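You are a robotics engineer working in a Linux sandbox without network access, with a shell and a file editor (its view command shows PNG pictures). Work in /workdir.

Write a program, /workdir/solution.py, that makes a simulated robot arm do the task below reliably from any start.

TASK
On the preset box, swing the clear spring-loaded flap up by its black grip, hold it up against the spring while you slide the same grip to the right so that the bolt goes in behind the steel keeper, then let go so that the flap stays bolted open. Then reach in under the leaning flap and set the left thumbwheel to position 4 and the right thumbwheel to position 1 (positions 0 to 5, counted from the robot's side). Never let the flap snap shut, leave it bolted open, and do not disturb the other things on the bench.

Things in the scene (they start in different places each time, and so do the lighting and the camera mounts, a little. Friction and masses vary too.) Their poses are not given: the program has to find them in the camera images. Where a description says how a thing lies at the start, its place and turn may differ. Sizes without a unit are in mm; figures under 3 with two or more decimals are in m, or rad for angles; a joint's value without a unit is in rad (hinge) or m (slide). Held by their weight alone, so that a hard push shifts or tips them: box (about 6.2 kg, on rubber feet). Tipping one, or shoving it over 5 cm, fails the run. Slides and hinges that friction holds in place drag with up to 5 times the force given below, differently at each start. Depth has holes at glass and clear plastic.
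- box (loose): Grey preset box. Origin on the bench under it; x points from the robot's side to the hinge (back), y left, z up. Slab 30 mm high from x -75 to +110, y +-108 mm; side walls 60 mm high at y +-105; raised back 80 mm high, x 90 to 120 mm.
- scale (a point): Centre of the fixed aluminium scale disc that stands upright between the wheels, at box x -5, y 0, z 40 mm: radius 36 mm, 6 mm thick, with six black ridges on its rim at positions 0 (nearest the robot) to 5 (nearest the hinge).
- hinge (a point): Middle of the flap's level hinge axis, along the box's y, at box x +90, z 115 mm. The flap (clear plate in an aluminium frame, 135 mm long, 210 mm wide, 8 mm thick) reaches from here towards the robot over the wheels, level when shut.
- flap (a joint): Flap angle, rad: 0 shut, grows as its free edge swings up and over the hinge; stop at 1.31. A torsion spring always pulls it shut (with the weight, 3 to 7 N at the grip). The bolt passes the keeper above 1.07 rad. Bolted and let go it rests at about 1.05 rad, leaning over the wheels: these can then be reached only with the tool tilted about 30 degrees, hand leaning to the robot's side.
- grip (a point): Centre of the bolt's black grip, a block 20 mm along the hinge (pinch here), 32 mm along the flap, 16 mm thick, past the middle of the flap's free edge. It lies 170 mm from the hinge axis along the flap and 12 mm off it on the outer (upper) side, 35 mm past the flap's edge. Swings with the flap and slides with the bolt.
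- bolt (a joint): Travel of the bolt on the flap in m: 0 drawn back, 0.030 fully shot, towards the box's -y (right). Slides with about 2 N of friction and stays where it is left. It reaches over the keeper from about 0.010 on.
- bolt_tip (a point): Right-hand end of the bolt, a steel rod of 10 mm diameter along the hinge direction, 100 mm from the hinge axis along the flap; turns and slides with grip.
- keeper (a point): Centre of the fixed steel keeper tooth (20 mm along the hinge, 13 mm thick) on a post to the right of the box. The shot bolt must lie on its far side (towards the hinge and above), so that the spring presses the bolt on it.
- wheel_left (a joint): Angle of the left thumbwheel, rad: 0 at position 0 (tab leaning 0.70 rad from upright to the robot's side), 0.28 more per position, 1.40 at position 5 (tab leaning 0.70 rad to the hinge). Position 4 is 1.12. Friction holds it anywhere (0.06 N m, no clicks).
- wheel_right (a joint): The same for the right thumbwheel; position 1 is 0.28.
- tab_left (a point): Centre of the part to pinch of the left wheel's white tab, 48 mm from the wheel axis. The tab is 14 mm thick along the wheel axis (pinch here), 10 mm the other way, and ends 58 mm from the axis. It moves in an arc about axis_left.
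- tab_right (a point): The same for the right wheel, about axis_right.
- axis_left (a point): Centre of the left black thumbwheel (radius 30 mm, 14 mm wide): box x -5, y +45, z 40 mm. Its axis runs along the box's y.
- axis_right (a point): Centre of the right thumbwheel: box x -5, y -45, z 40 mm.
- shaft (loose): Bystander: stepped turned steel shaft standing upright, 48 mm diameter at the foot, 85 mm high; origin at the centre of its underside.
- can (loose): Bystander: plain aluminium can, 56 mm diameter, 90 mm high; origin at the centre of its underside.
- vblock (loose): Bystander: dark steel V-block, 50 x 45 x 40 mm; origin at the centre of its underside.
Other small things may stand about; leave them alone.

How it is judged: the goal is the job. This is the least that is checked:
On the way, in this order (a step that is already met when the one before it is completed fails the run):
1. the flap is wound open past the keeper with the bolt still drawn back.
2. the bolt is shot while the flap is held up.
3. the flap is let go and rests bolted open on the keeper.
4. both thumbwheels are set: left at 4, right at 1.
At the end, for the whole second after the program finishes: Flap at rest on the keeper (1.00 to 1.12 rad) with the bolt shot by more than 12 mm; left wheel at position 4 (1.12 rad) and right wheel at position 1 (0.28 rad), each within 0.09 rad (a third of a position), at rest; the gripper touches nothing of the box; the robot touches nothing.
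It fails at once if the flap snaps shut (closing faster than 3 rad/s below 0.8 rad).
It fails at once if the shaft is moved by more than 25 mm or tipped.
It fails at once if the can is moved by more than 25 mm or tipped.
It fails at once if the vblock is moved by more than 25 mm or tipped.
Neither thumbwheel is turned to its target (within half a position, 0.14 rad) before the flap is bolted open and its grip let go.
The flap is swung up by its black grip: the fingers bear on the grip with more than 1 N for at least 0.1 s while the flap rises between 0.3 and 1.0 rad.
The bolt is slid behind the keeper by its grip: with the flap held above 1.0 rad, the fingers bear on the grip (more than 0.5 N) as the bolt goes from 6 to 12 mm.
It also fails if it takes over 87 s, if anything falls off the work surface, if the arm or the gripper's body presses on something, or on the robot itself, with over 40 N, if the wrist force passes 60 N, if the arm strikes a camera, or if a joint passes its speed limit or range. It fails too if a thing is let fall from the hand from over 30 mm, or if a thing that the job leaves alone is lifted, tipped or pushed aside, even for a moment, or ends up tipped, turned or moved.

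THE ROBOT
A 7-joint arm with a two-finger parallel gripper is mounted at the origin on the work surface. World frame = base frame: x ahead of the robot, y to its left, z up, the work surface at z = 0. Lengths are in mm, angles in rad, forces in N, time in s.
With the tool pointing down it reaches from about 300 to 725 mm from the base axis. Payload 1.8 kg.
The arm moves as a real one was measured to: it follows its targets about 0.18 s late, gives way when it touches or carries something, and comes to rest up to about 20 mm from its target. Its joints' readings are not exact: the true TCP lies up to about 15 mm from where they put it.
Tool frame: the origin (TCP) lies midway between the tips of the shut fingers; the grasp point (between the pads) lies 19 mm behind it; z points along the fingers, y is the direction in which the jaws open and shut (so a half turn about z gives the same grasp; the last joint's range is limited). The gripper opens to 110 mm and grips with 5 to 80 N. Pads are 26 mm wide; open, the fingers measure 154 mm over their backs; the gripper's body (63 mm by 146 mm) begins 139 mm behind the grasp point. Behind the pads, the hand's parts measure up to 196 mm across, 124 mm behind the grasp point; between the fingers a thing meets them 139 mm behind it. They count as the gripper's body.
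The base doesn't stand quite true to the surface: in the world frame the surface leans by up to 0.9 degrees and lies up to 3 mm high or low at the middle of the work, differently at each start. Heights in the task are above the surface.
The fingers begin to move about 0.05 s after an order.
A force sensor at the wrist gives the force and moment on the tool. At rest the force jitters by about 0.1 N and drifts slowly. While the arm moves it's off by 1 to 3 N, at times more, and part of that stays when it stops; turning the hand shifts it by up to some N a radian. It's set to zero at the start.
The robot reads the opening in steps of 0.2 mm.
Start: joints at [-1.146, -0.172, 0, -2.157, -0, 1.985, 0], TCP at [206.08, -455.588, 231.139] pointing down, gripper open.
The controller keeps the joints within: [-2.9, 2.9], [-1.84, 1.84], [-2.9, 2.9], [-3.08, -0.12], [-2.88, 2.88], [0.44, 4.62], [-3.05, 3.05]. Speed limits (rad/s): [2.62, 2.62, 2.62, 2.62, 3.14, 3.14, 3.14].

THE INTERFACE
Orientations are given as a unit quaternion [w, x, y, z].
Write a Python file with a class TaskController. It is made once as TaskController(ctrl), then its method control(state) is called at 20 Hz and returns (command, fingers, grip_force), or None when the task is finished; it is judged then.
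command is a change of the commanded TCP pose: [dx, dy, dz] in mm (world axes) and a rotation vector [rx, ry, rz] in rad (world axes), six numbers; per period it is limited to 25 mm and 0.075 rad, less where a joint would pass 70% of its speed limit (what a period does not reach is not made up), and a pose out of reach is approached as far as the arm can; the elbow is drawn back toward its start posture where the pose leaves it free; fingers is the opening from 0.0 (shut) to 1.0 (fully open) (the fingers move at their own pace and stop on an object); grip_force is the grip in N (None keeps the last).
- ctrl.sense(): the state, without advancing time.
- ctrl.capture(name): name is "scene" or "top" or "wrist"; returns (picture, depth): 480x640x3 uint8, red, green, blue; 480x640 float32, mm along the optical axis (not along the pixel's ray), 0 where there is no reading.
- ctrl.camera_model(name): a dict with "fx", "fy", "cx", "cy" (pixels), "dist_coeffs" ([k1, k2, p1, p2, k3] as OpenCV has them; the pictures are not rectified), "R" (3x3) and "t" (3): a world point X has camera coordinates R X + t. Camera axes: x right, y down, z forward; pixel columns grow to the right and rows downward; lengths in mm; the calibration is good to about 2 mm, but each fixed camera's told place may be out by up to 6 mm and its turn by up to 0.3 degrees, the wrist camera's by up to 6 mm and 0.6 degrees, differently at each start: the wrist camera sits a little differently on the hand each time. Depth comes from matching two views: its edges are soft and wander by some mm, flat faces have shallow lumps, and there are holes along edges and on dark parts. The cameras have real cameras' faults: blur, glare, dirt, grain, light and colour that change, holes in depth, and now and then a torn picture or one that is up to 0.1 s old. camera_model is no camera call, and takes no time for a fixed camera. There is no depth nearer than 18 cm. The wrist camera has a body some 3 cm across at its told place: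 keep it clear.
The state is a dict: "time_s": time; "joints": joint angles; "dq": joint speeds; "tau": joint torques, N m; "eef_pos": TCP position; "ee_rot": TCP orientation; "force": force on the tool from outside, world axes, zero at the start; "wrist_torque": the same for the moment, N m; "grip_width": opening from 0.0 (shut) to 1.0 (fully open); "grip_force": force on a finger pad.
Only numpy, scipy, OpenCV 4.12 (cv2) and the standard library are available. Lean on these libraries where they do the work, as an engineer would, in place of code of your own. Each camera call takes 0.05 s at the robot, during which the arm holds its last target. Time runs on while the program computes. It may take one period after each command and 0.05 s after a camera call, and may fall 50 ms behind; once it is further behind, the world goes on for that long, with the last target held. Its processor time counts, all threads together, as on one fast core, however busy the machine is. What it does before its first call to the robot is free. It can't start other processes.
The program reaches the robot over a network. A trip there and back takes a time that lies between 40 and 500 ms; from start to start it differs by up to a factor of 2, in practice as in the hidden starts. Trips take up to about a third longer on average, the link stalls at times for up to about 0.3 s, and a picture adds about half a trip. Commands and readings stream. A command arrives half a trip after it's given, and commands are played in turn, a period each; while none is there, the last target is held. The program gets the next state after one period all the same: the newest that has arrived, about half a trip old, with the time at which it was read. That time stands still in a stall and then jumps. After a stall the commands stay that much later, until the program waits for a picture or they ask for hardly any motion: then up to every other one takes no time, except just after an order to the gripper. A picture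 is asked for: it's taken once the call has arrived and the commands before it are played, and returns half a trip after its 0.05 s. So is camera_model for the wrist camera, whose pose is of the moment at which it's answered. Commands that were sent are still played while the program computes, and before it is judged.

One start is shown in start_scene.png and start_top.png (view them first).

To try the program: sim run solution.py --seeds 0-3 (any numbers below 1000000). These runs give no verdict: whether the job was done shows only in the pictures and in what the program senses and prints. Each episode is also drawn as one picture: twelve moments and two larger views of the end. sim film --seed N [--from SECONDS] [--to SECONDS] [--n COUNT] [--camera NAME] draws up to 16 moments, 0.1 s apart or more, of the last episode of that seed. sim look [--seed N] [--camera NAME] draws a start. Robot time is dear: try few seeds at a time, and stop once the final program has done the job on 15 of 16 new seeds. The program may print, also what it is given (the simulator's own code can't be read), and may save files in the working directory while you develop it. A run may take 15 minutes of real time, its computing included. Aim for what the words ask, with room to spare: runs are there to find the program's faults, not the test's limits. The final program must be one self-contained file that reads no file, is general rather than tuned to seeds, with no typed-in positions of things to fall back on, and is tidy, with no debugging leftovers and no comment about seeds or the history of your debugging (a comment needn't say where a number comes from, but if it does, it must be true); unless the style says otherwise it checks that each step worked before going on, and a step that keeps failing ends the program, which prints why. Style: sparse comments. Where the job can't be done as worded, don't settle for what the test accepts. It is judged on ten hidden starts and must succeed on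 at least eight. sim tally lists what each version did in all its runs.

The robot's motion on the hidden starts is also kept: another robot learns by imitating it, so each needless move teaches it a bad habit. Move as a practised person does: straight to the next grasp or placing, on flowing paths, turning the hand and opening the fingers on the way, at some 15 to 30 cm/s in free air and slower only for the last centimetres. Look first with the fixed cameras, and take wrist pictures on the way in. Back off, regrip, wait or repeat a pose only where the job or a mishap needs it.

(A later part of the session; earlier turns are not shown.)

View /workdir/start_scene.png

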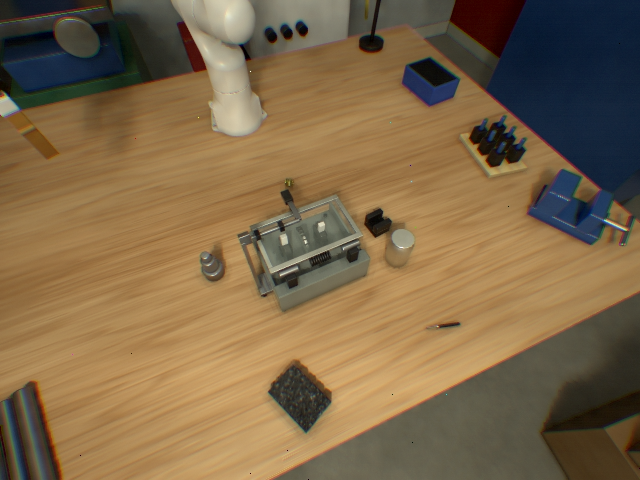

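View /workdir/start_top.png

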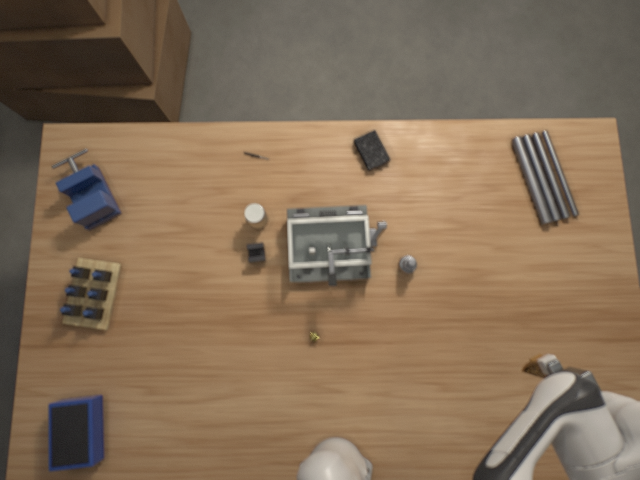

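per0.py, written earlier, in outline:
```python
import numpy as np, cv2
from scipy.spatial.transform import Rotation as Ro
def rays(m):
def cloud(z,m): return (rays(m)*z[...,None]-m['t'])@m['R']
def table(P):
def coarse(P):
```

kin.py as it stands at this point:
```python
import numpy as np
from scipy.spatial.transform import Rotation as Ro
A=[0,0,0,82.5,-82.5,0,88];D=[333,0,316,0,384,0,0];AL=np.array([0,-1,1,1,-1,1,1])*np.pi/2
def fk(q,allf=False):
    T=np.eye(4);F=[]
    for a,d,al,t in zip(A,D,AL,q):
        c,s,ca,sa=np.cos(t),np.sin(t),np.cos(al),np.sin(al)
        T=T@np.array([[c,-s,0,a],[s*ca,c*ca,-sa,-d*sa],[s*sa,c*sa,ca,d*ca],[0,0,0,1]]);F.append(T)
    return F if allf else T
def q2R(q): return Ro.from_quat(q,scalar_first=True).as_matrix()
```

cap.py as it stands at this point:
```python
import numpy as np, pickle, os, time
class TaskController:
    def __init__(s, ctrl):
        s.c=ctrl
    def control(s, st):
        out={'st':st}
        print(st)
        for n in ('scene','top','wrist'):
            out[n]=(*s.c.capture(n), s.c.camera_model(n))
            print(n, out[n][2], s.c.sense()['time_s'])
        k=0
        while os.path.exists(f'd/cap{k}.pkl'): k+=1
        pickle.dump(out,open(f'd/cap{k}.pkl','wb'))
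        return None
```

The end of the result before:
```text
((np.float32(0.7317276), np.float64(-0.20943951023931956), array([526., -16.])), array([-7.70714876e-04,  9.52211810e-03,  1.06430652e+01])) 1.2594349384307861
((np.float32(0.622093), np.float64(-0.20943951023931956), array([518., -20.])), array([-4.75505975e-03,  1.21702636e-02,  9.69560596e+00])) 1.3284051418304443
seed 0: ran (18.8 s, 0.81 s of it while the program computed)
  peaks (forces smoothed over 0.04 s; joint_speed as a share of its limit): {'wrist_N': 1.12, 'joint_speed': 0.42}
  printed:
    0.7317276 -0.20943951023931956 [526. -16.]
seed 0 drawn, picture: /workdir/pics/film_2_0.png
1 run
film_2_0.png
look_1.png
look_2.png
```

```bash
cd /workdir; cat > v2.py <<'E'
import pickle,cv2,numpy as np,sys
from per0 import *
from kin import *
np.set_printoptions(precision=2,suppress=True,linewidth=200)
log,pics=pickle.load(open('d/ex1.pkl','rb'))
rows=[]
for n,im,z,m,a,b,c in pics[2:]:
    print(a['time_s'],b['time_s'],c['time_s'])
    P=cloud(z,m);h=cv2.applyColorMap(np.clip((P[...,2]+10)/170*255,0,255).astype('u1'),cv2.COLORMAP_TURBO);h[z==0]=0
    rows.append(np.vstack([im[...,::-1],h]))
cv2.imwrite('d/v.png',np.hstack(rows[:3]));cv2.imwrite('d/w.png',np.hstack(rows[3:]))
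for st,p,R in log[::5]:
    print('%.2f'%st['time_s'],p,st['eef_pos']-p,np.degrees(Ro.from_matrix(q2R(st['ee_rot'])@R.T).as_rotvec()),st['force'],st['grip_width'],st['joints'])
E
python3 v2.py
```

View /workdir/d/v.png

View /workdir/d/w.png

View /workdir/pics/film_2_0.png

```text
5.6333 5.75 5.7917
8.0 8.1333 8.175
10.875 11.0333 11.0667
13.775 13.8917 13.9417
17.1417 17.3417 17.3917
0.00 [ 205.56 -454.43  230.29] [ 0.    0.   -0.17] [0. 0. 0.] [0. 0. 0.] 1.0 [-1.15 -0.17  0.   -2.16 -0.    1.99  0.  ]
1.18 [ 205.56 -454.43  243.77] [  0.01  -0.   -13.65] [-0. -0.  0.] [ 0.05 -0.21 -0.17] 1.0 [-1.15 -0.17  0.   -2.16 -0.    1.99  0.  ]
1.43 [ 205.57 -454.41  250.12] [  0.62  -1.41 -17.75] [-0.18 -0.08 -0.  ] [ 0.05  0.05 -1.12] 1.0 [-1.15 -0.17  0.   -2.16 -0.    1.98 -0.  ]
1.68 [ 207.46 -450.5   249.69] [-0.51 -7.06 -7.88] [-0.37 -0.08 -0.46] [-0.1  -0.07  0.22] 1.0 [-1.15 -0.18 -0.   -2.14 -0.    1.97 -0.  ]
1.93 [ 215.78 -433.34  247.82] [ -8.31 -23.71  -4.64] [ 0.07  0.49 -2.36] [ 0.04 -0.02 -0.27] 1.0 [-1.14 -0.18 -0.   -2.14  0.    1.96  0.  ]
2.18 [ 232.69 -398.46  244.01] [-18.16 -48.09  -0.37] [ 1.03  1.78 -5.14] [-0.89 -0.54 -0.28] 1.0 [-1.13 -0.2   0.01 -2.16 -0.    1.96 -0.  ]
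2.42 [ 257.91 -346.43  238.34] [-28.13 -66.59   3.58] [ 2.44  3.26 -7.71] [-0.19 -0.37 -0.67] 1.0 [-1.09 -0.27  0.02 -2.24  0.01  1.97 -0.01]
2.67 [ 289.37 -281.54  231.25] [-32.52 -80.97   6.8 ] [ 3.11  3.87 -9.47] [ 0.19 -0.17 -0.46] 1.0 [-1.03 -0.39  0.06 -2.36  0.05  2.02 -0.04]
2.93 [ 323.82 -210.48  223.5 ] [-32.95 -83.66   8.13] [  3.39   4.18 -10.08] [0.03 0.46 0.15] 1.0 [-0.93 -0.54  0.1  -2.52  0.1   2.07 -0.06]
3.17 [ 357.51 -140.98  215.91] [-33.5  -81.64   8.42] [  3.27   4.31 -10.  ] [-0.45 -0.13 -1.09] 1.0 [-0.8  -0.67  0.16 -2.64  0.16  2.12 -0.06]
3.43 [386.82 -80.54 209.31] [-30.12 -68.38   6.67] [ 2.45  3.77 -7.48] [-0.41  0.59  1.12] 1.0 [-0.65 -0.77  0.23 -2.74  0.22  2.18 -0.06]
3.67 [408.88 -35.03 204.35] [-25.58 -54.97   4.57] [ 1.61  3.06 -5.39] [-1.19 -0.14 -0.37] 1.0 [-0.51 -0.81  0.29 -2.79  0.26  2.26 -0.03]
3.92 [422.26  -7.43 201.33] [-18.84 -36.61   4.18] [ 0.51  1.91 -3.12] [-0.59  0.75 -0.79] 1.0 [-0.41 -0.81  0.35 -2.81  0.28  2.33 -0.  ]
4.17 [427.59   3.56 200.13] [-11.84 -19.11   4.85] [-0.34  0.77 -0.98] [-0.43 -0.28  0.02] 1.0 [-0.35 -0.79  0.38 -2.82  0.28  2.38  0.02]
4.43 [428.19   4.79 200.  ] [-5.93 -5.71  1.74] [-0.17  0.29  0.4 ] [-0.68  0.23 -0.33] 1.0 [-0.31 -0.77  0.38 -2.82  0.28  2.41  0.04]
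4.67 [428.19   4.79 200.  ] [-4.55 -1.84  0.06] [-0.1   0.27  0.63] [-0.55 -0.04 -0.53] 1.0 [-0.3  -0.76  0.38 -2.82  0.27  2.42  0.05]
4.92 [428.19   4.79 200.  ] [-4.45 -1.96  0.72] [-0.16  0.24  0.62] [-0.54 -0.18 -0.25] 1.0 [-0.28 -0.76  0.36 -2.82  0.25  2.42  0.06]
5.18 [428.19   4.79 200.  ] [-4.32 -1.96  1.02] [-0.14  0.25  0.62] [-0.45 -0.1  -0.38] 1.0 [-0.26 -0.76  0.34 -2.82  0.23  2.42  0.08]
5.43 [428.19   4.79 200.  ] [-4.23 -1.87  1.05] [-0.12  0.27  0.62] [-0.57 -0.01 -0.35] 1.0 [-0.25 -0.75  0.32 -2.82  0.21  2.43  0.09]
5.85 [428.23   4.78 199.79] [-4.16 -1.67  1.35] [-0.07  0.3   0.63] [-0.48 -0.19 -0.26] 1.0 [-0.22 -0.75  0.3  -2.82  0.19  2.43  0.11]
6.10 [429.34   4.55 194.12] [-5.13 -1.55  6.94] [-0.07  0.3   0.63] [-0.46  0.13 -0.07] 0.5316742081447964 [-0.22 -0.74  0.29 -2.82  0.18  2.43  0.12]
6.34 [431.52   4.08 182.94] [-5.95 -1.32 15.18] [-0.1   0.17  0.62] [-0.66 -0.17  0.23] 0.5 [-0.21 -0.73  0.28 -2.83  0.17  2.45  0.13]
6.60 [432.95   3.78 175.67] [-5.3  -1.76 11.32] [-0.12  0.15  0.6 ] [-0.7  -0.39 -0.32] 0.5 [-0.2  -0.71  0.28 -2.84  0.15  2.49  0.14]
6.85 [433.08   3.75 175.  ] [-4.04 -2.11  2.35] [-0.08  0.36  0.61] [-0.02 -0.19 -0.09] 0.5 [-0.19 -0.68  0.27 -2.85  0.14  2.52  0.15]
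7.09 [433.08   3.75 175.  ] [-3.67 -1.98  0.6 ] [-0.04  0.44  0.62] [-0.76  0.05 -0.2 ] 0.5 [-0.18 -0.67  0.26 -2.85  0.13  2.52  0.15]
7.35 [433.08   3.75 175.  ] [-3.56 -1.87  1.1 ] [-0.05  0.4   0.62] [-0.28  0.12 -0.01] 0.5 [-0.18 -0.67  0.25 -2.85  0.12  2.52  0.16]
7.60 [433.08   3.75 175.  ] [-3.49 -1.92  1.53] [-0.06  0.36  0.62] [-0.43 -0.09 -0.16] 0.5 [-0.17 -0.67  0.25 -2.85  0.12  2.52  0.17]
7.84 [433.08   3.75 175.  ] [-3.49 -1.94  1.73] [-0.06  0.35  0.62] [-0.28 -0.04 -0.19] 0.5 [-0.16 -0.67  0.24 -2.85  0.11  2.52  0.17]
8.28 [434.04   3.55 175.73] [-4.58 -1.66  0.91] [-0.07  0.22  0.62] [-0.38 -0.05 -0.26] 0.5 [-0.15 -0.67  0.23 -2.85  0.1   2.52  0.18]
8.53 [446.78   0.84 185.36] [-17.43   0.56  -8.92] [-0.56 -1.96  0.63] [-0.56  0.25 -0.13] 0.5 [-0.15 -0.67  0.22 -2.85  0.09  2.52  0.18]
8.78 [475.42  -5.25 207.  ] [-38.68   4.24 -25.01] [-1.43 -6.44  0.66] [-0.32  0.05 -0.98] 0.5 [-0.15 -0.64  0.21 -2.81  0.08  2.51  0.18]
9.03 [509.86 -12.57 233.02] [-52.13  10.88 -29.02] [-1.54 -8.59  0.42] [-1.14 -0.25  0.74] 0.5 [-0.15 -0.53  0.17 -2.64  0.05  2.38  0.18]
9.28 [535.81 -18.08 252.63] [-44.05  12.4  -21.06] [-0.94 -7.35 -0.16] [-0.24 -0.09  0.77] 0.5 [-0.15 -0.35  0.14 -2.38  0.03  2.19  0.18]
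9.52 [545.26 -20.09 259.77] [-21.9    7.88 -11.46] [-0.1  -3.96 -0.74] [-0.34 -0.    0.11] 0.5 [-0.15 -0.18  0.12 -2.14  0.02  2.03  0.18]
9.78 [545.56 -20.16 260.  ] [-3.18  3.74 -6.63] [ 0.54 -1.34 -1.06] [ 0.13 -0.17  0.09] 0.5 [-0.15 -0.08  0.11 -2.    0.02  1.95  0.18]
10.03 [545.56 -20.16 260.  ] [-0.24  3.03 -5.73] [ 0.65 -0.88 -1.11] [-0.79  0.04 -0.3 ] 0.5 [-0.15 -0.06  0.11 -1.98  0.02  1.93  0.18]
10.28 [545.56 -20.16 260.  ] [-0.31  3.55 -5.2 ] [ 0.65 -0.85 -1.04] [-0.38  0.04 -0.04] 0.5 [-0.14 -0.06  0.1  -1.98  0.02  1.93  0.18]
10.53 [545.56 -20.16 260.  ] [-0.33  3.49 -5.18] [ 0.65 -0.85 -1.03] [-0.53 -0.13  0.02] 0.5 [-0.13 -0.06  0.09 -1.98  0.02  1.93  0.18]
10.78 [545.56 -20.16 260.  ] [-0.35  3.47 -5.16] [ 0.66 -0.85 -1.02] [-0.55 -0.25  0.04] 0.5 [-0.12 -0.06  0.08 -1.98  0.02  1.93  0.18]
11.21 [544.79 -21.96 260.  ] [ 0.42  5.29 -5.15] [ 0.71 -0.67 -1.  ] [-0.48 -0.04 -0.08] 0.43891402714932126 [-0.12 -0.06  0.08 -1.98  0.02  1.93  0.18]
11.47 [538.98 -35.43 260.  ] [ 6.18 17.47 -5.13] [ 0.98  0.74 -1.06] [-0.63  0.11 -0.49] 0.13122171945701358 [-0.11 -0.06  0.07 -1.98  0.02  1.93  0.18]
11.72 [527.9  -61.15 260.  ] [16.22 31.79 -4.79] [ 1.37  3.34 -1.09] [ 0.06 -0.13  0.65] 0.12895927601809956 [-0.11 -0.06  0.05 -1.98  0.01  1.93  0.16]
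11.97 [515.77 -89.31 260.  ] [22.87 36.81 -4.03] [ 1.55  4.29 -1.03] [ 0.04 -0.09 -0.55] 0.12895927601809956 [-0.12 -0.11  0.02 -2.04  0.01  1.98  0.13]
12.22 [ 507.55 -108.39  260.  ] [18.04 25.65 -2.66] [ 1.43  3.34 -1.08] [-0.55 -0.78  0.54] 0.12895927601809956 [-0.14 -0.19 -0.02 -2.14  0.    2.05  0.07]
12.47 [ 505.22 -113.78  260.  ] [ 8.28  9.96 -2.42] [ 1.17  1.67 -1.12] [-1.25  0.35  0.21] 0.12895927601809956 [-0.16 -0.25 -0.04 -2.21 -0.    2.1   0.03]
12.72 [ 505.21 -113.81  260.  ] [ 2.98  4.35 -3.05] [ 1.03  0.84 -1.07] [-0.82 -0.21 -0.3 ] 0.12895927601809956 [-0.17 -0.28 -0.05 -2.25 -0.    2.12  0.02]
12.97 [ 505.21 -113.81  260.  ] [ 2.64  4.44 -3.56] [ 1.01  0.76 -1.04] [-0.31 -0.03  0.02] 0.12895927601809956 [-0.17 -0.28 -0.05 -2.25 -0.    2.13  0.02]
13.22 [ 505.21 -113.81  260.  ] [ 2.66  4.35 -3.57] [ 1.    0.75 -1.01] [-0.46 -0.19  0.05] 0.12895927601809956 [-0.17 -0.28 -0.05 -2.25 -0.    2.13  0.01]
13.47 [ 505.21 -113.81  260.  ] [ 2.54  3.84 -3.57] [ 0.99  0.76 -1.01] [-0.53  0.14 -0.07] 0.12895927601809956 [-0.17 -0.28 -0.05 -2.25 -0.    2.13  0.01]
13.72 [ 505.21 -113.81  260.  ] [ 2.43  3.28 -3.55] [ 0.98  0.75 -1.02] [-0.77 -0.15 -0.03] 0.12895927601809956 [-0.17 -0.28 -0.05 -2.25 -0.    2.13  0.01]
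14.13 [ 504.29 -111.98  258.56] [ 3.28  1.12 -2.11] [ 1.02  1.08 -1.01] [-0.42  0.03 -0.04] 0.020361990950226245 [-0.17 -0.28 -0.05 -2.25 -0.    2.13  0.01]
14.39 [ 499.26 -101.97  250.68] [ 8.88 -8.03  4.41] [ 1.28  2.51 -0.89] [-0.22 -0.42  0.23] 0.004524886877828055 [-0.17 -0.28 -0.04 -2.26 -0.    2.14  0.01]
14.62 [489.4  -82.32 235.23] [ 17.61 -21.55  13.66] [ 1.59  4.62 -0.23] [-0.21 -0.77  0.04] 0.004524886877828055 [-0.17 -0.31 -0.03 -2.31 -0.    2.18  0.01]
14.88 [476.48 -56.59 215.  ] [ 23.57 -31.46  19.42] [1.48 6.05 0.86] [-0.67 -1.24 -0.58] 0.004524886877828055 [-0.17 -0.38 -0.   -2.43 -0.    2.29  0.02]
15.14 [463.56 -30.86 194.77] [ 23.66 -31.49  19.08] [1.31 6.21 0.92] [-1.36  0.24 -0.02] 0.004524886877828055 [-0.16 -0.47  0.05 -2.6  -0.    2.45  0.08]
15.38 [453.7  -11.21 179.32] [ 18.94 -23.54  13.79] [1.16 5.38 0.92] [-0.38 -0.52 -0.08] 0.004524886877828055 [-0.14 -0.56  0.1  -2.77 -0.    2.6   0.15]
15.63 [448.67  -1.2  171.44] [ 10.14 -12.18   4.14] [0.84 3.59 0.83] [-0.35 -0.05 -0.43] 0.004524886877828055 [-0.13 -0.62  0.16 -2.9  -0.    2.72  0.22]
15.88 [447.75   0.63 170.  ] [ 2.56 -3.7  -3.93] [0.5  1.92 0.68] [-0.26  0.29 -0.63] 0.004524886877828055 [-0.12 -0.66  0.2  -2.97 -0.    2.79  0.27]
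16.13 [447.75   0.63 170.  ] [ 0.2  -2.45 -5.65] [0.28 1.34 0.57] [-0.51 -0.19 -0.26] 0.004524886877828055 [-0.12 -0.67  0.2  -2.99 -0.01  2.81  0.29]
16.39 [447.75   0.63 170.  ] [ 0.41 -2.69 -5.25] [0.13 1.26 0.52] [-0.53 -0.21 -0.02] 0.004524886877828055 [-0.12 -0.67  0.2  -2.99 -0.02  2.81  0.29]
16.64 [447.75   0.63 170.  ] [ 0.43 -2.56 -5.21] [0.02 1.24 0.51] [-0.43  0.01 -0.06] 0.004524886877828055 [-0.12 -0.67  0.2  -2.99 -0.03  2.81  0.3 ]
16.88 [447.75   0.63 170.  ] [ 0.43 -2.41 -5.2 ] [-0.08  1.23  0.5 ] [-0.18 -0.16 -0.19] 0.004524886877828055 [-0.11 -0.67  0.2  -2.99 -0.03  2.81  0.31]
```

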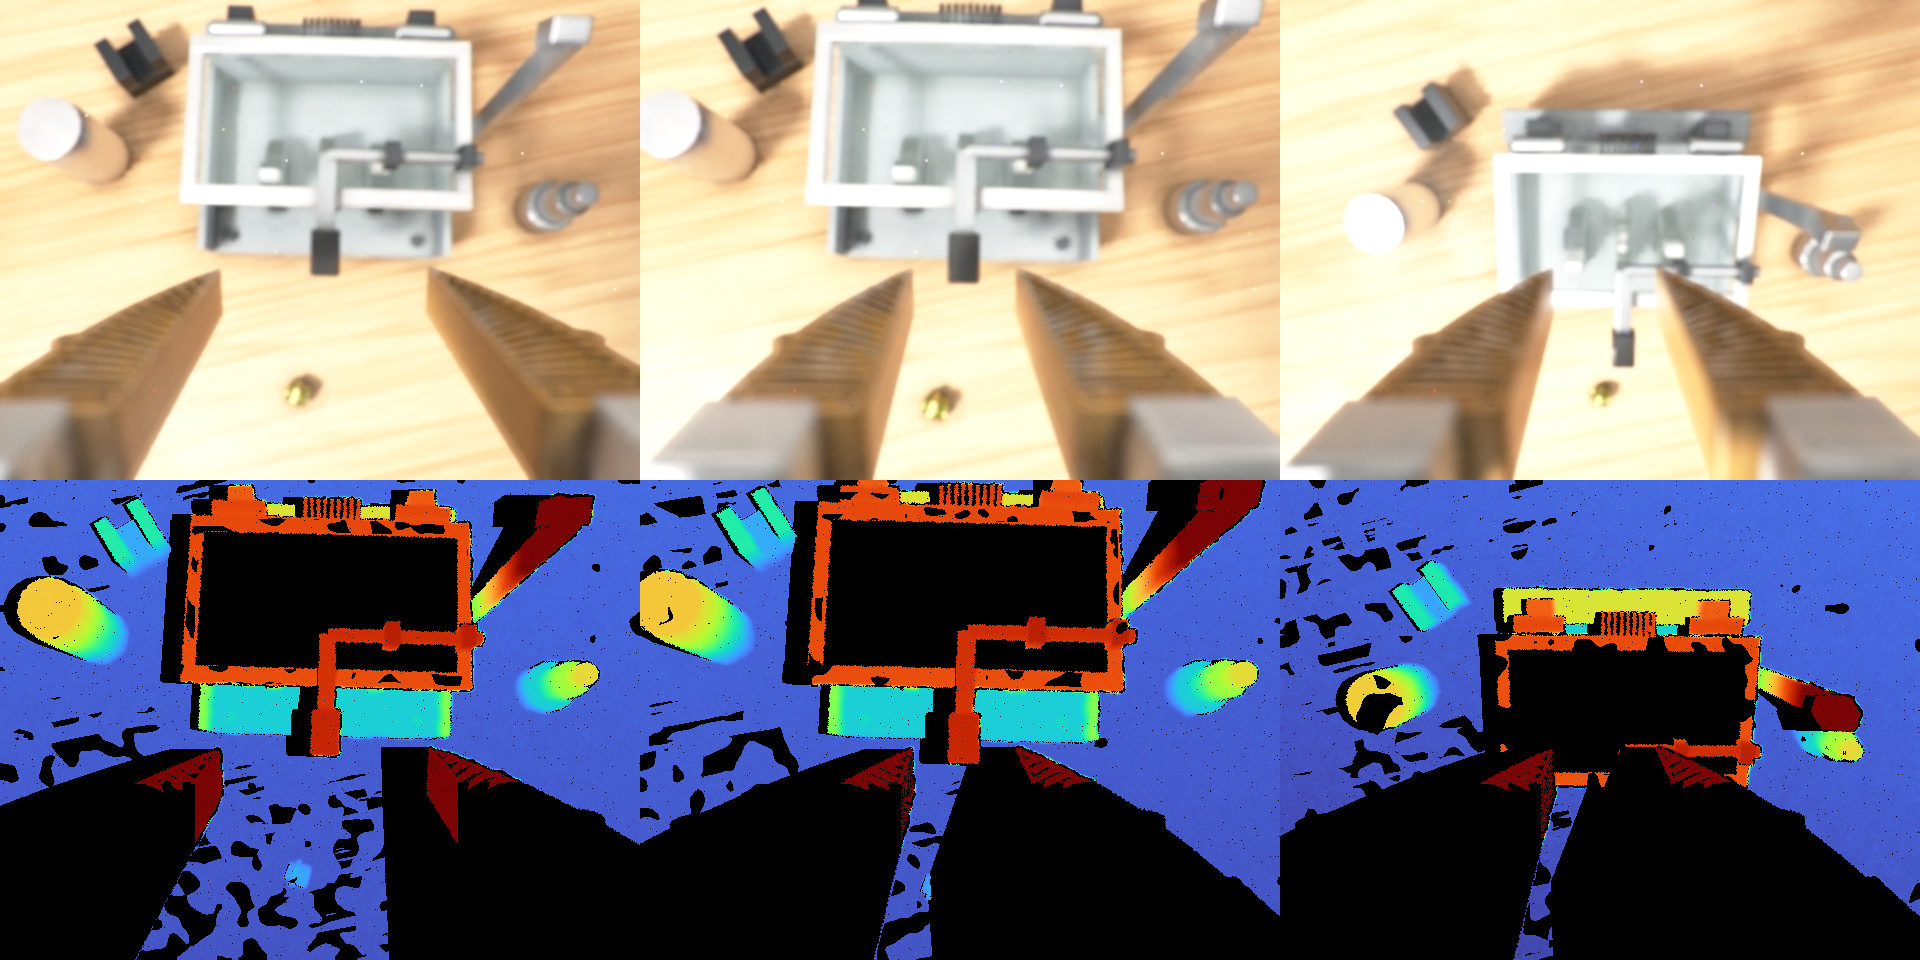

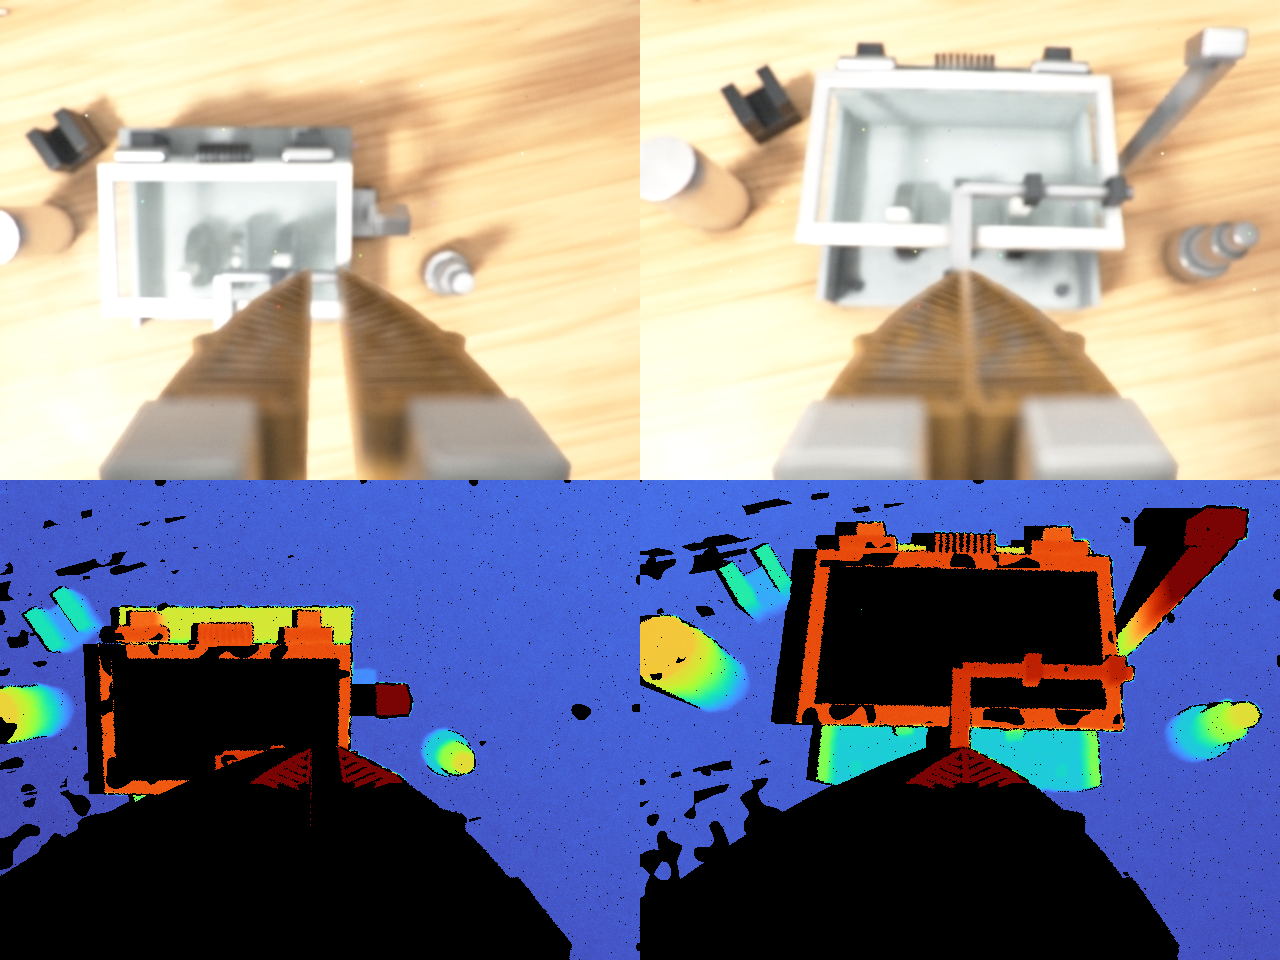

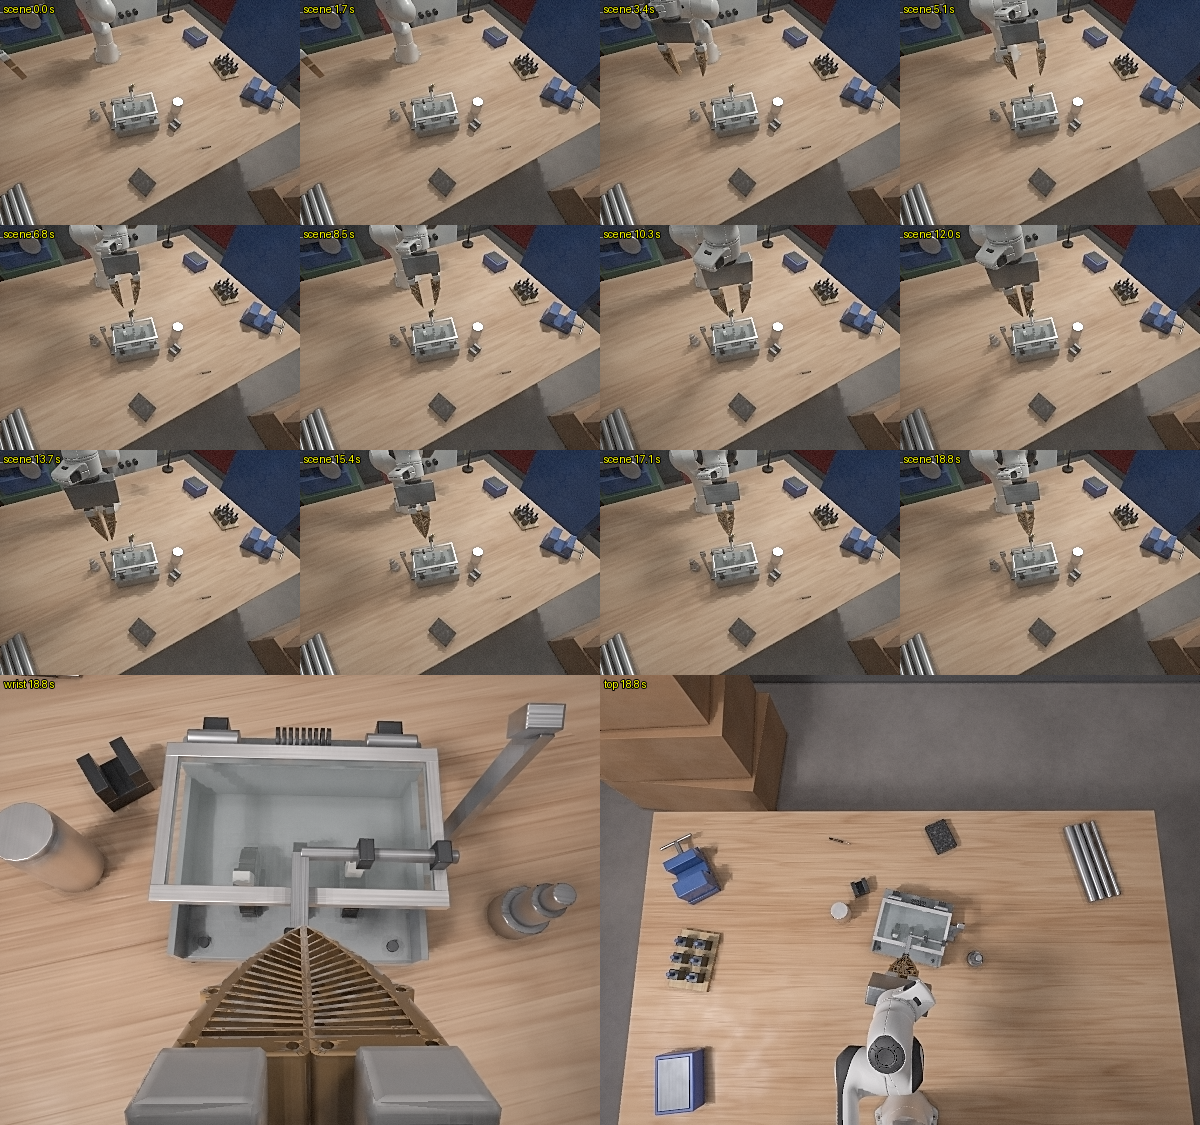

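```bash
cd /workdir; cat > v3.py <<'E'
import pickle,cv2,numpy as np,sys
from per0 import *
from kin import *
np.set_printoptions(precision=3,suppress=True,linewidth=200)
log,pics=pickle.load(open('d/ex1.pkl','rb'))
def plot(P,ax,rng,col,s=3,grid=10):
    (a0,a1),(b0,b1)=rng
    im=np.zeros((int((b1-b0)*s),int((a1-a0)*s),3),'u1')
    for g in range(int(np.ceil(a0/grid))*grid,a1,grid):
        cv2.line(im,(int((g-a0)*s),0),(int((g-a0)*s),9999),(90,)*3 if g%50==0 else (40,)*3)
        if g%(2*grid)==0:cv2.putText(im,str(g),(int((g-a0)*s),10),0,.35,(255,)*3)
    for g in range(int(np.ceil(b0/grid))*grid,b1,grid):
        cv2.line(im,(0,int((b1-g)*s)),(9999,int((b1-g)*s)),(90,)*3 if g%50==0 else (40,)*3)
        if g%(2*grid)==0:cv2.putText(im,str(g),(0,int((b1-g)*s)),0,.35,(255,)*3)
    u=((P[:,ax[0]]-a0)*s).astype(int);v=((b1-P[:,ax[1]])*s).astype(int)
    k=(u>=0)&(v>=0)&(u<im.shape[1])&(v<im.shape[0])
    c=cv2.applyColorMap((np.clip(col,0,1)*255).astype('u1')[:,None],cv2.COLORMAP_TURBO)[:,0]
    im[v[k],u[k]]=c[k];return im
if __name__=='__main__':
  rows=[]
  for i in (2,4,5):
    n,im,z,m,a,b,c=pics[i]
    P=cloud(z,m)[z>0];t=table(P);print(t,P[P[:,2]<15].mean(0))
    T=q2R(c['ee_rot']);print((-m['R'].T@m['t']-c['eef_pos'])@T)
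    P[:,2]-=P[:,:2]@t[:2]+t[2]
    Q=(P-[522,-16,0])@Ro.from_euler('z',-.19).as_matrix();Q=Q[Q[:,2]>5]
    rows.append(np.vstack([plot(Q,(0,1),((-110,130),(-160,120)),Q[:,2]/220,2.7),plot(Q[Q[:,1]<120],(0,2),((-110,130),(0,230)),Q[Q[:,1]<120][:,1]/300+.5,2.7)]))
  cv2.imwrite('d/v.png',np.hstack(rows))
  rows=[]
  for i in (2,3,6):
    n,im,z,m,a,b,c=pics[i]
    P=(cloud(z,m)[z>0]-c['eef_pos'])@q2R(c['ee_rot']);P=P[P[:,2]<15]
    rows.append(np.hstack([plot(P,(1,2),((-80,80),(-60,20)),P[:,0]/40+.5,5),plot(P,(1,0),((-80,80),(-40,40)),P[:,2]/60+1,5),plot(P,(0,2),((-30,30),(-60,20)),P[:,1]/160+.5,5)]))
  cv2.imwrite('d/w.png',np.vstack(rows))
E
python3 v3.py
```

View /workdir/d/v.png

View /workdir/d/w.png

```text
[ 0.011 -0.003  3.495] [491.917 -20.498   8.867]
[  76.373    0.751 -220.567]
[ 0.013 -0.008  1.059] [600.187 -51.476   9.11 ]
[  76.371    0.754 -220.571]
[ 0.009 -0.008  1.85 ] [ 572.242 -198.51     8.394]
[  76.375    0.751 -220.579]
```

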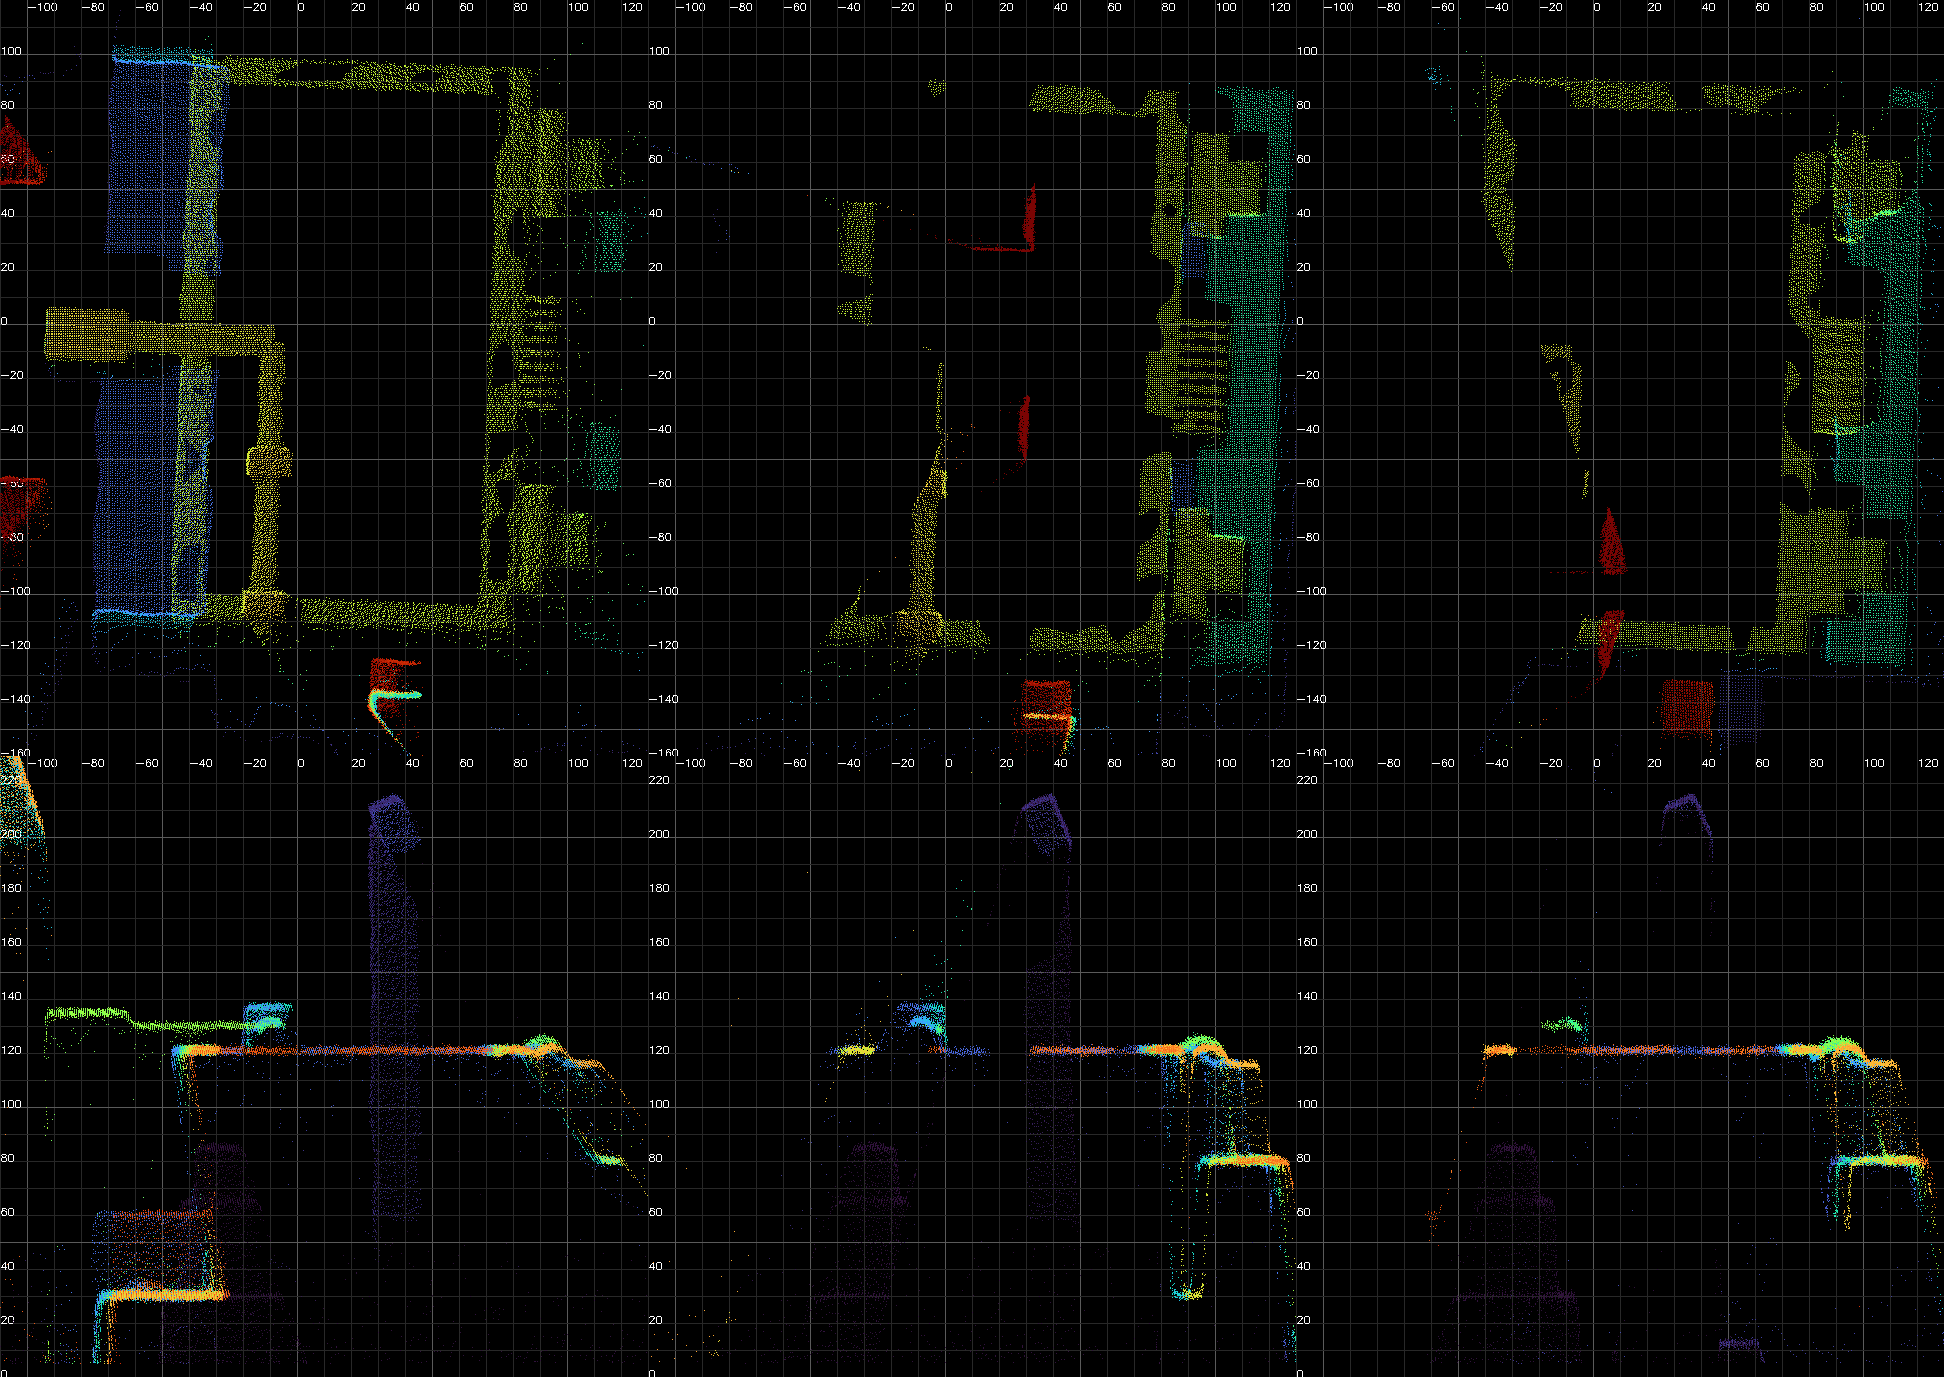

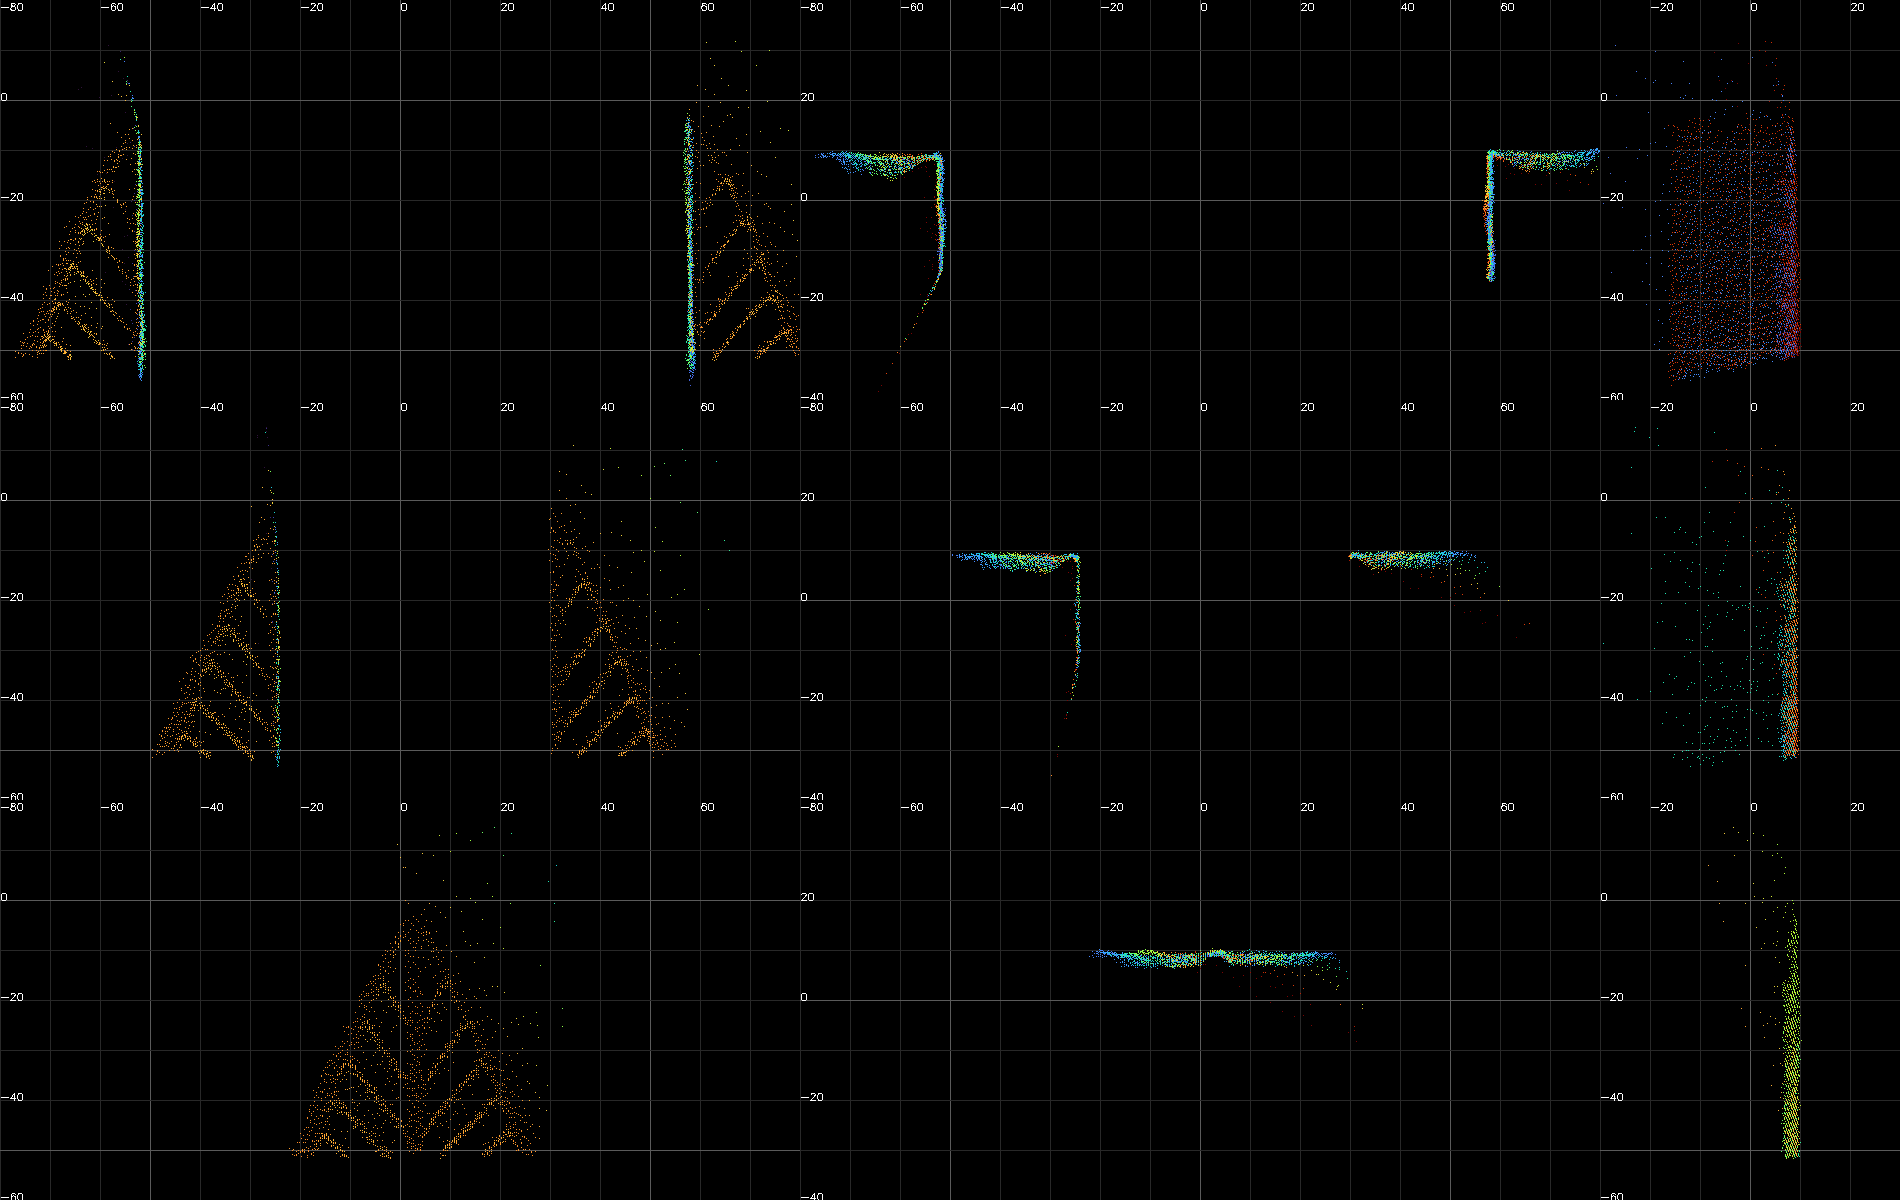

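```bash
cd /workdir; sed -i '/print(/d' cap.py; sed -i "s|k=0|import random; k=random.SystemRandom().randrange(10**6)|" cap.py; sim run cap.py --seeds 1-10 | grep -v peaks; cat > v4.py <<'E'
import pickle,glob,time
from per0 import *
from kin import *
cv2.setNumThreads(1)
np.set_printoptions(precision=2,suppress=True,linewidth=200)
for f in sorted(glob.glob('d/cap*.pkl')):
    d=pickle.load(open(f,'rb'));st=d['st']
    r=[coarse(crop(*d[n][1:]))[0] for n in('top','scene')]
    im,z,m=d['wrist'];R=q2R(st['ee_rot'])
    ok=(cv2.dilate(z,np.ones((3,3)))-cv2.erode(z,np.ones((3,3)))<25)&(z>0)&(z<260)
    P=(cloud(z,m)[ok]-st['eef_pos'])@R
    o=[]
    for s in(1,-1):
        Q=P[(P[:,1]*s>40)&(P[:,2]<15)];I=Q[Q[:,0]<3];y=np.median(I[:,1]);I=Q[abs(Q[:,1]-y)<1.2]
        o+=[y,*np.percentile(I[:,0],[2,98]),np.percentile(I[:,2],99),np.percentile(Q[(Q[:,1]-y)*s>3,0],80)]
    print(f,*['%.2f %.0f %s'%(a,np.degrees(b),c) for a,b,c in r],(-m['R'].T@m['t']-st['eef_pos'])@R,np.array(o))
E
OMP_NUM_THREADS=1 python3 v4.py
```

```text
seed 1: ran (1.93 s, 0.22 s of it while the program computed)
seed 2: ran (2.06 s, 0.24 s of it while the program computed)
seed 3: ran (1.87 s, 0.16 s of it while the program computed)
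seed 4: ran (2.07 s, 0.23 s of it while the program computed)
seed 5: ran (2.08 s, 0.28 s of it while the program computed)
seed 6: ran (2.03 s, 0.27 s of it while the program computed)
seed 7: ran (2.03 s, 0.24 s of it while the program computed)
seed 8: ran (1.78 s)
seed 9: ran (1.79 s)
seed 10: ran (1.72 s)
10 run
d/cap0.pkl 0.73 -12 [526. -16.] 0.62 -12 [518. -20.] [  76.37    0.76 -220.56] [ 57.87 -14.22   9.1   -6.69   9.13 -51.79 -14.14   8.57  -7.81   8.58]
d/cap122353.pkl 0.73 -16 [586. -48.] 0.62 -16 [590. -44.] [  76.37    0.74 -220.55] [ 58.36 -11.41  12.14  -9.16  11.85 -51.8  -11.63  11.9  -10.49  11.77]
d/cap150818.pkl 0.70 -12 [546.  24.] 0.62 -12 [550.  28.] [  76.38    0.74 -220.54] [ 54.48  -4.58  10.9   -7.86  10.46 -55.14 -11.77  11.14  -6.9   11.09]
d/cap199879.pkl 0.71 -16 [538.   4.] 0.60 -16 [538.   4.] [  76.37    0.75 -220.56] [ 56.46  -9.64  13.92  -0.66  14.16 -53.19  -9.77  12.89  -1.61  13.04]
d/cap318424.pkl 0.73 12 [534. -88.] 0.65 12 [522. -88.] [  76.37    0.76 -220.54] [ 59.26 -10.96  12.51  -6.99  12.25 -50.98 -10.29  12.64  -6.41  12.43]
d/cap32471.pkl 0.75 32 [546.  52.] 0.61 32 [554.  40.] [  76.37    0.75 -220.56] [ 52.3    1.69  10.51  -7.01   9.99 -57.25 -13.45   9.63  -7.6    9.7 ]
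d/cap374258.pkl 0.71 12 [522. 116.] 0.59 16 [522. 112.] [  76.38    0.75 -220.56] [ 58.23  -7.63  16.25  -2.11  16.38 -52.09  -6.16  17.    -2.91  16.97]
d/cap382552.pkl 0.74 16 [530.  12.] 0.62 16 [530.  16.] [  76.38    0.75 -220.56] [ 56.54 -11.65  12.34  -6.97  12.68 -53.41 -10.5   12.55  -8.04  12.58]
d/cap436773.pkl 0.71 -12 [498. 112.] 0.62 -12 [494. 112.] [  76.38    0.74 -220.57] [ 55.21  -1.15  12.24  -6.34  11.78 -55.29 -11.84  10.79  -4.47  10.89]
d/cap453670.pkl 0.68 -28 [590.  -4.] 0.63 -32 [578.   0.] [  76.38    0.76 -220.55] [ 57.75 -15.83   7.26  -3.33   7.24 -52.38 -14.83   8.17  -3.89   8.02]
d/cap545133.pkl 0.71 -4 [ 546. -152.] 0.64 -4 [ 550. -148.] [  76.37    0.75 -220.57] [ 52.29  -1.41   9.34  -1.96   9.01 -57.45 -14.24   9.11  -2.76   8.75]
```

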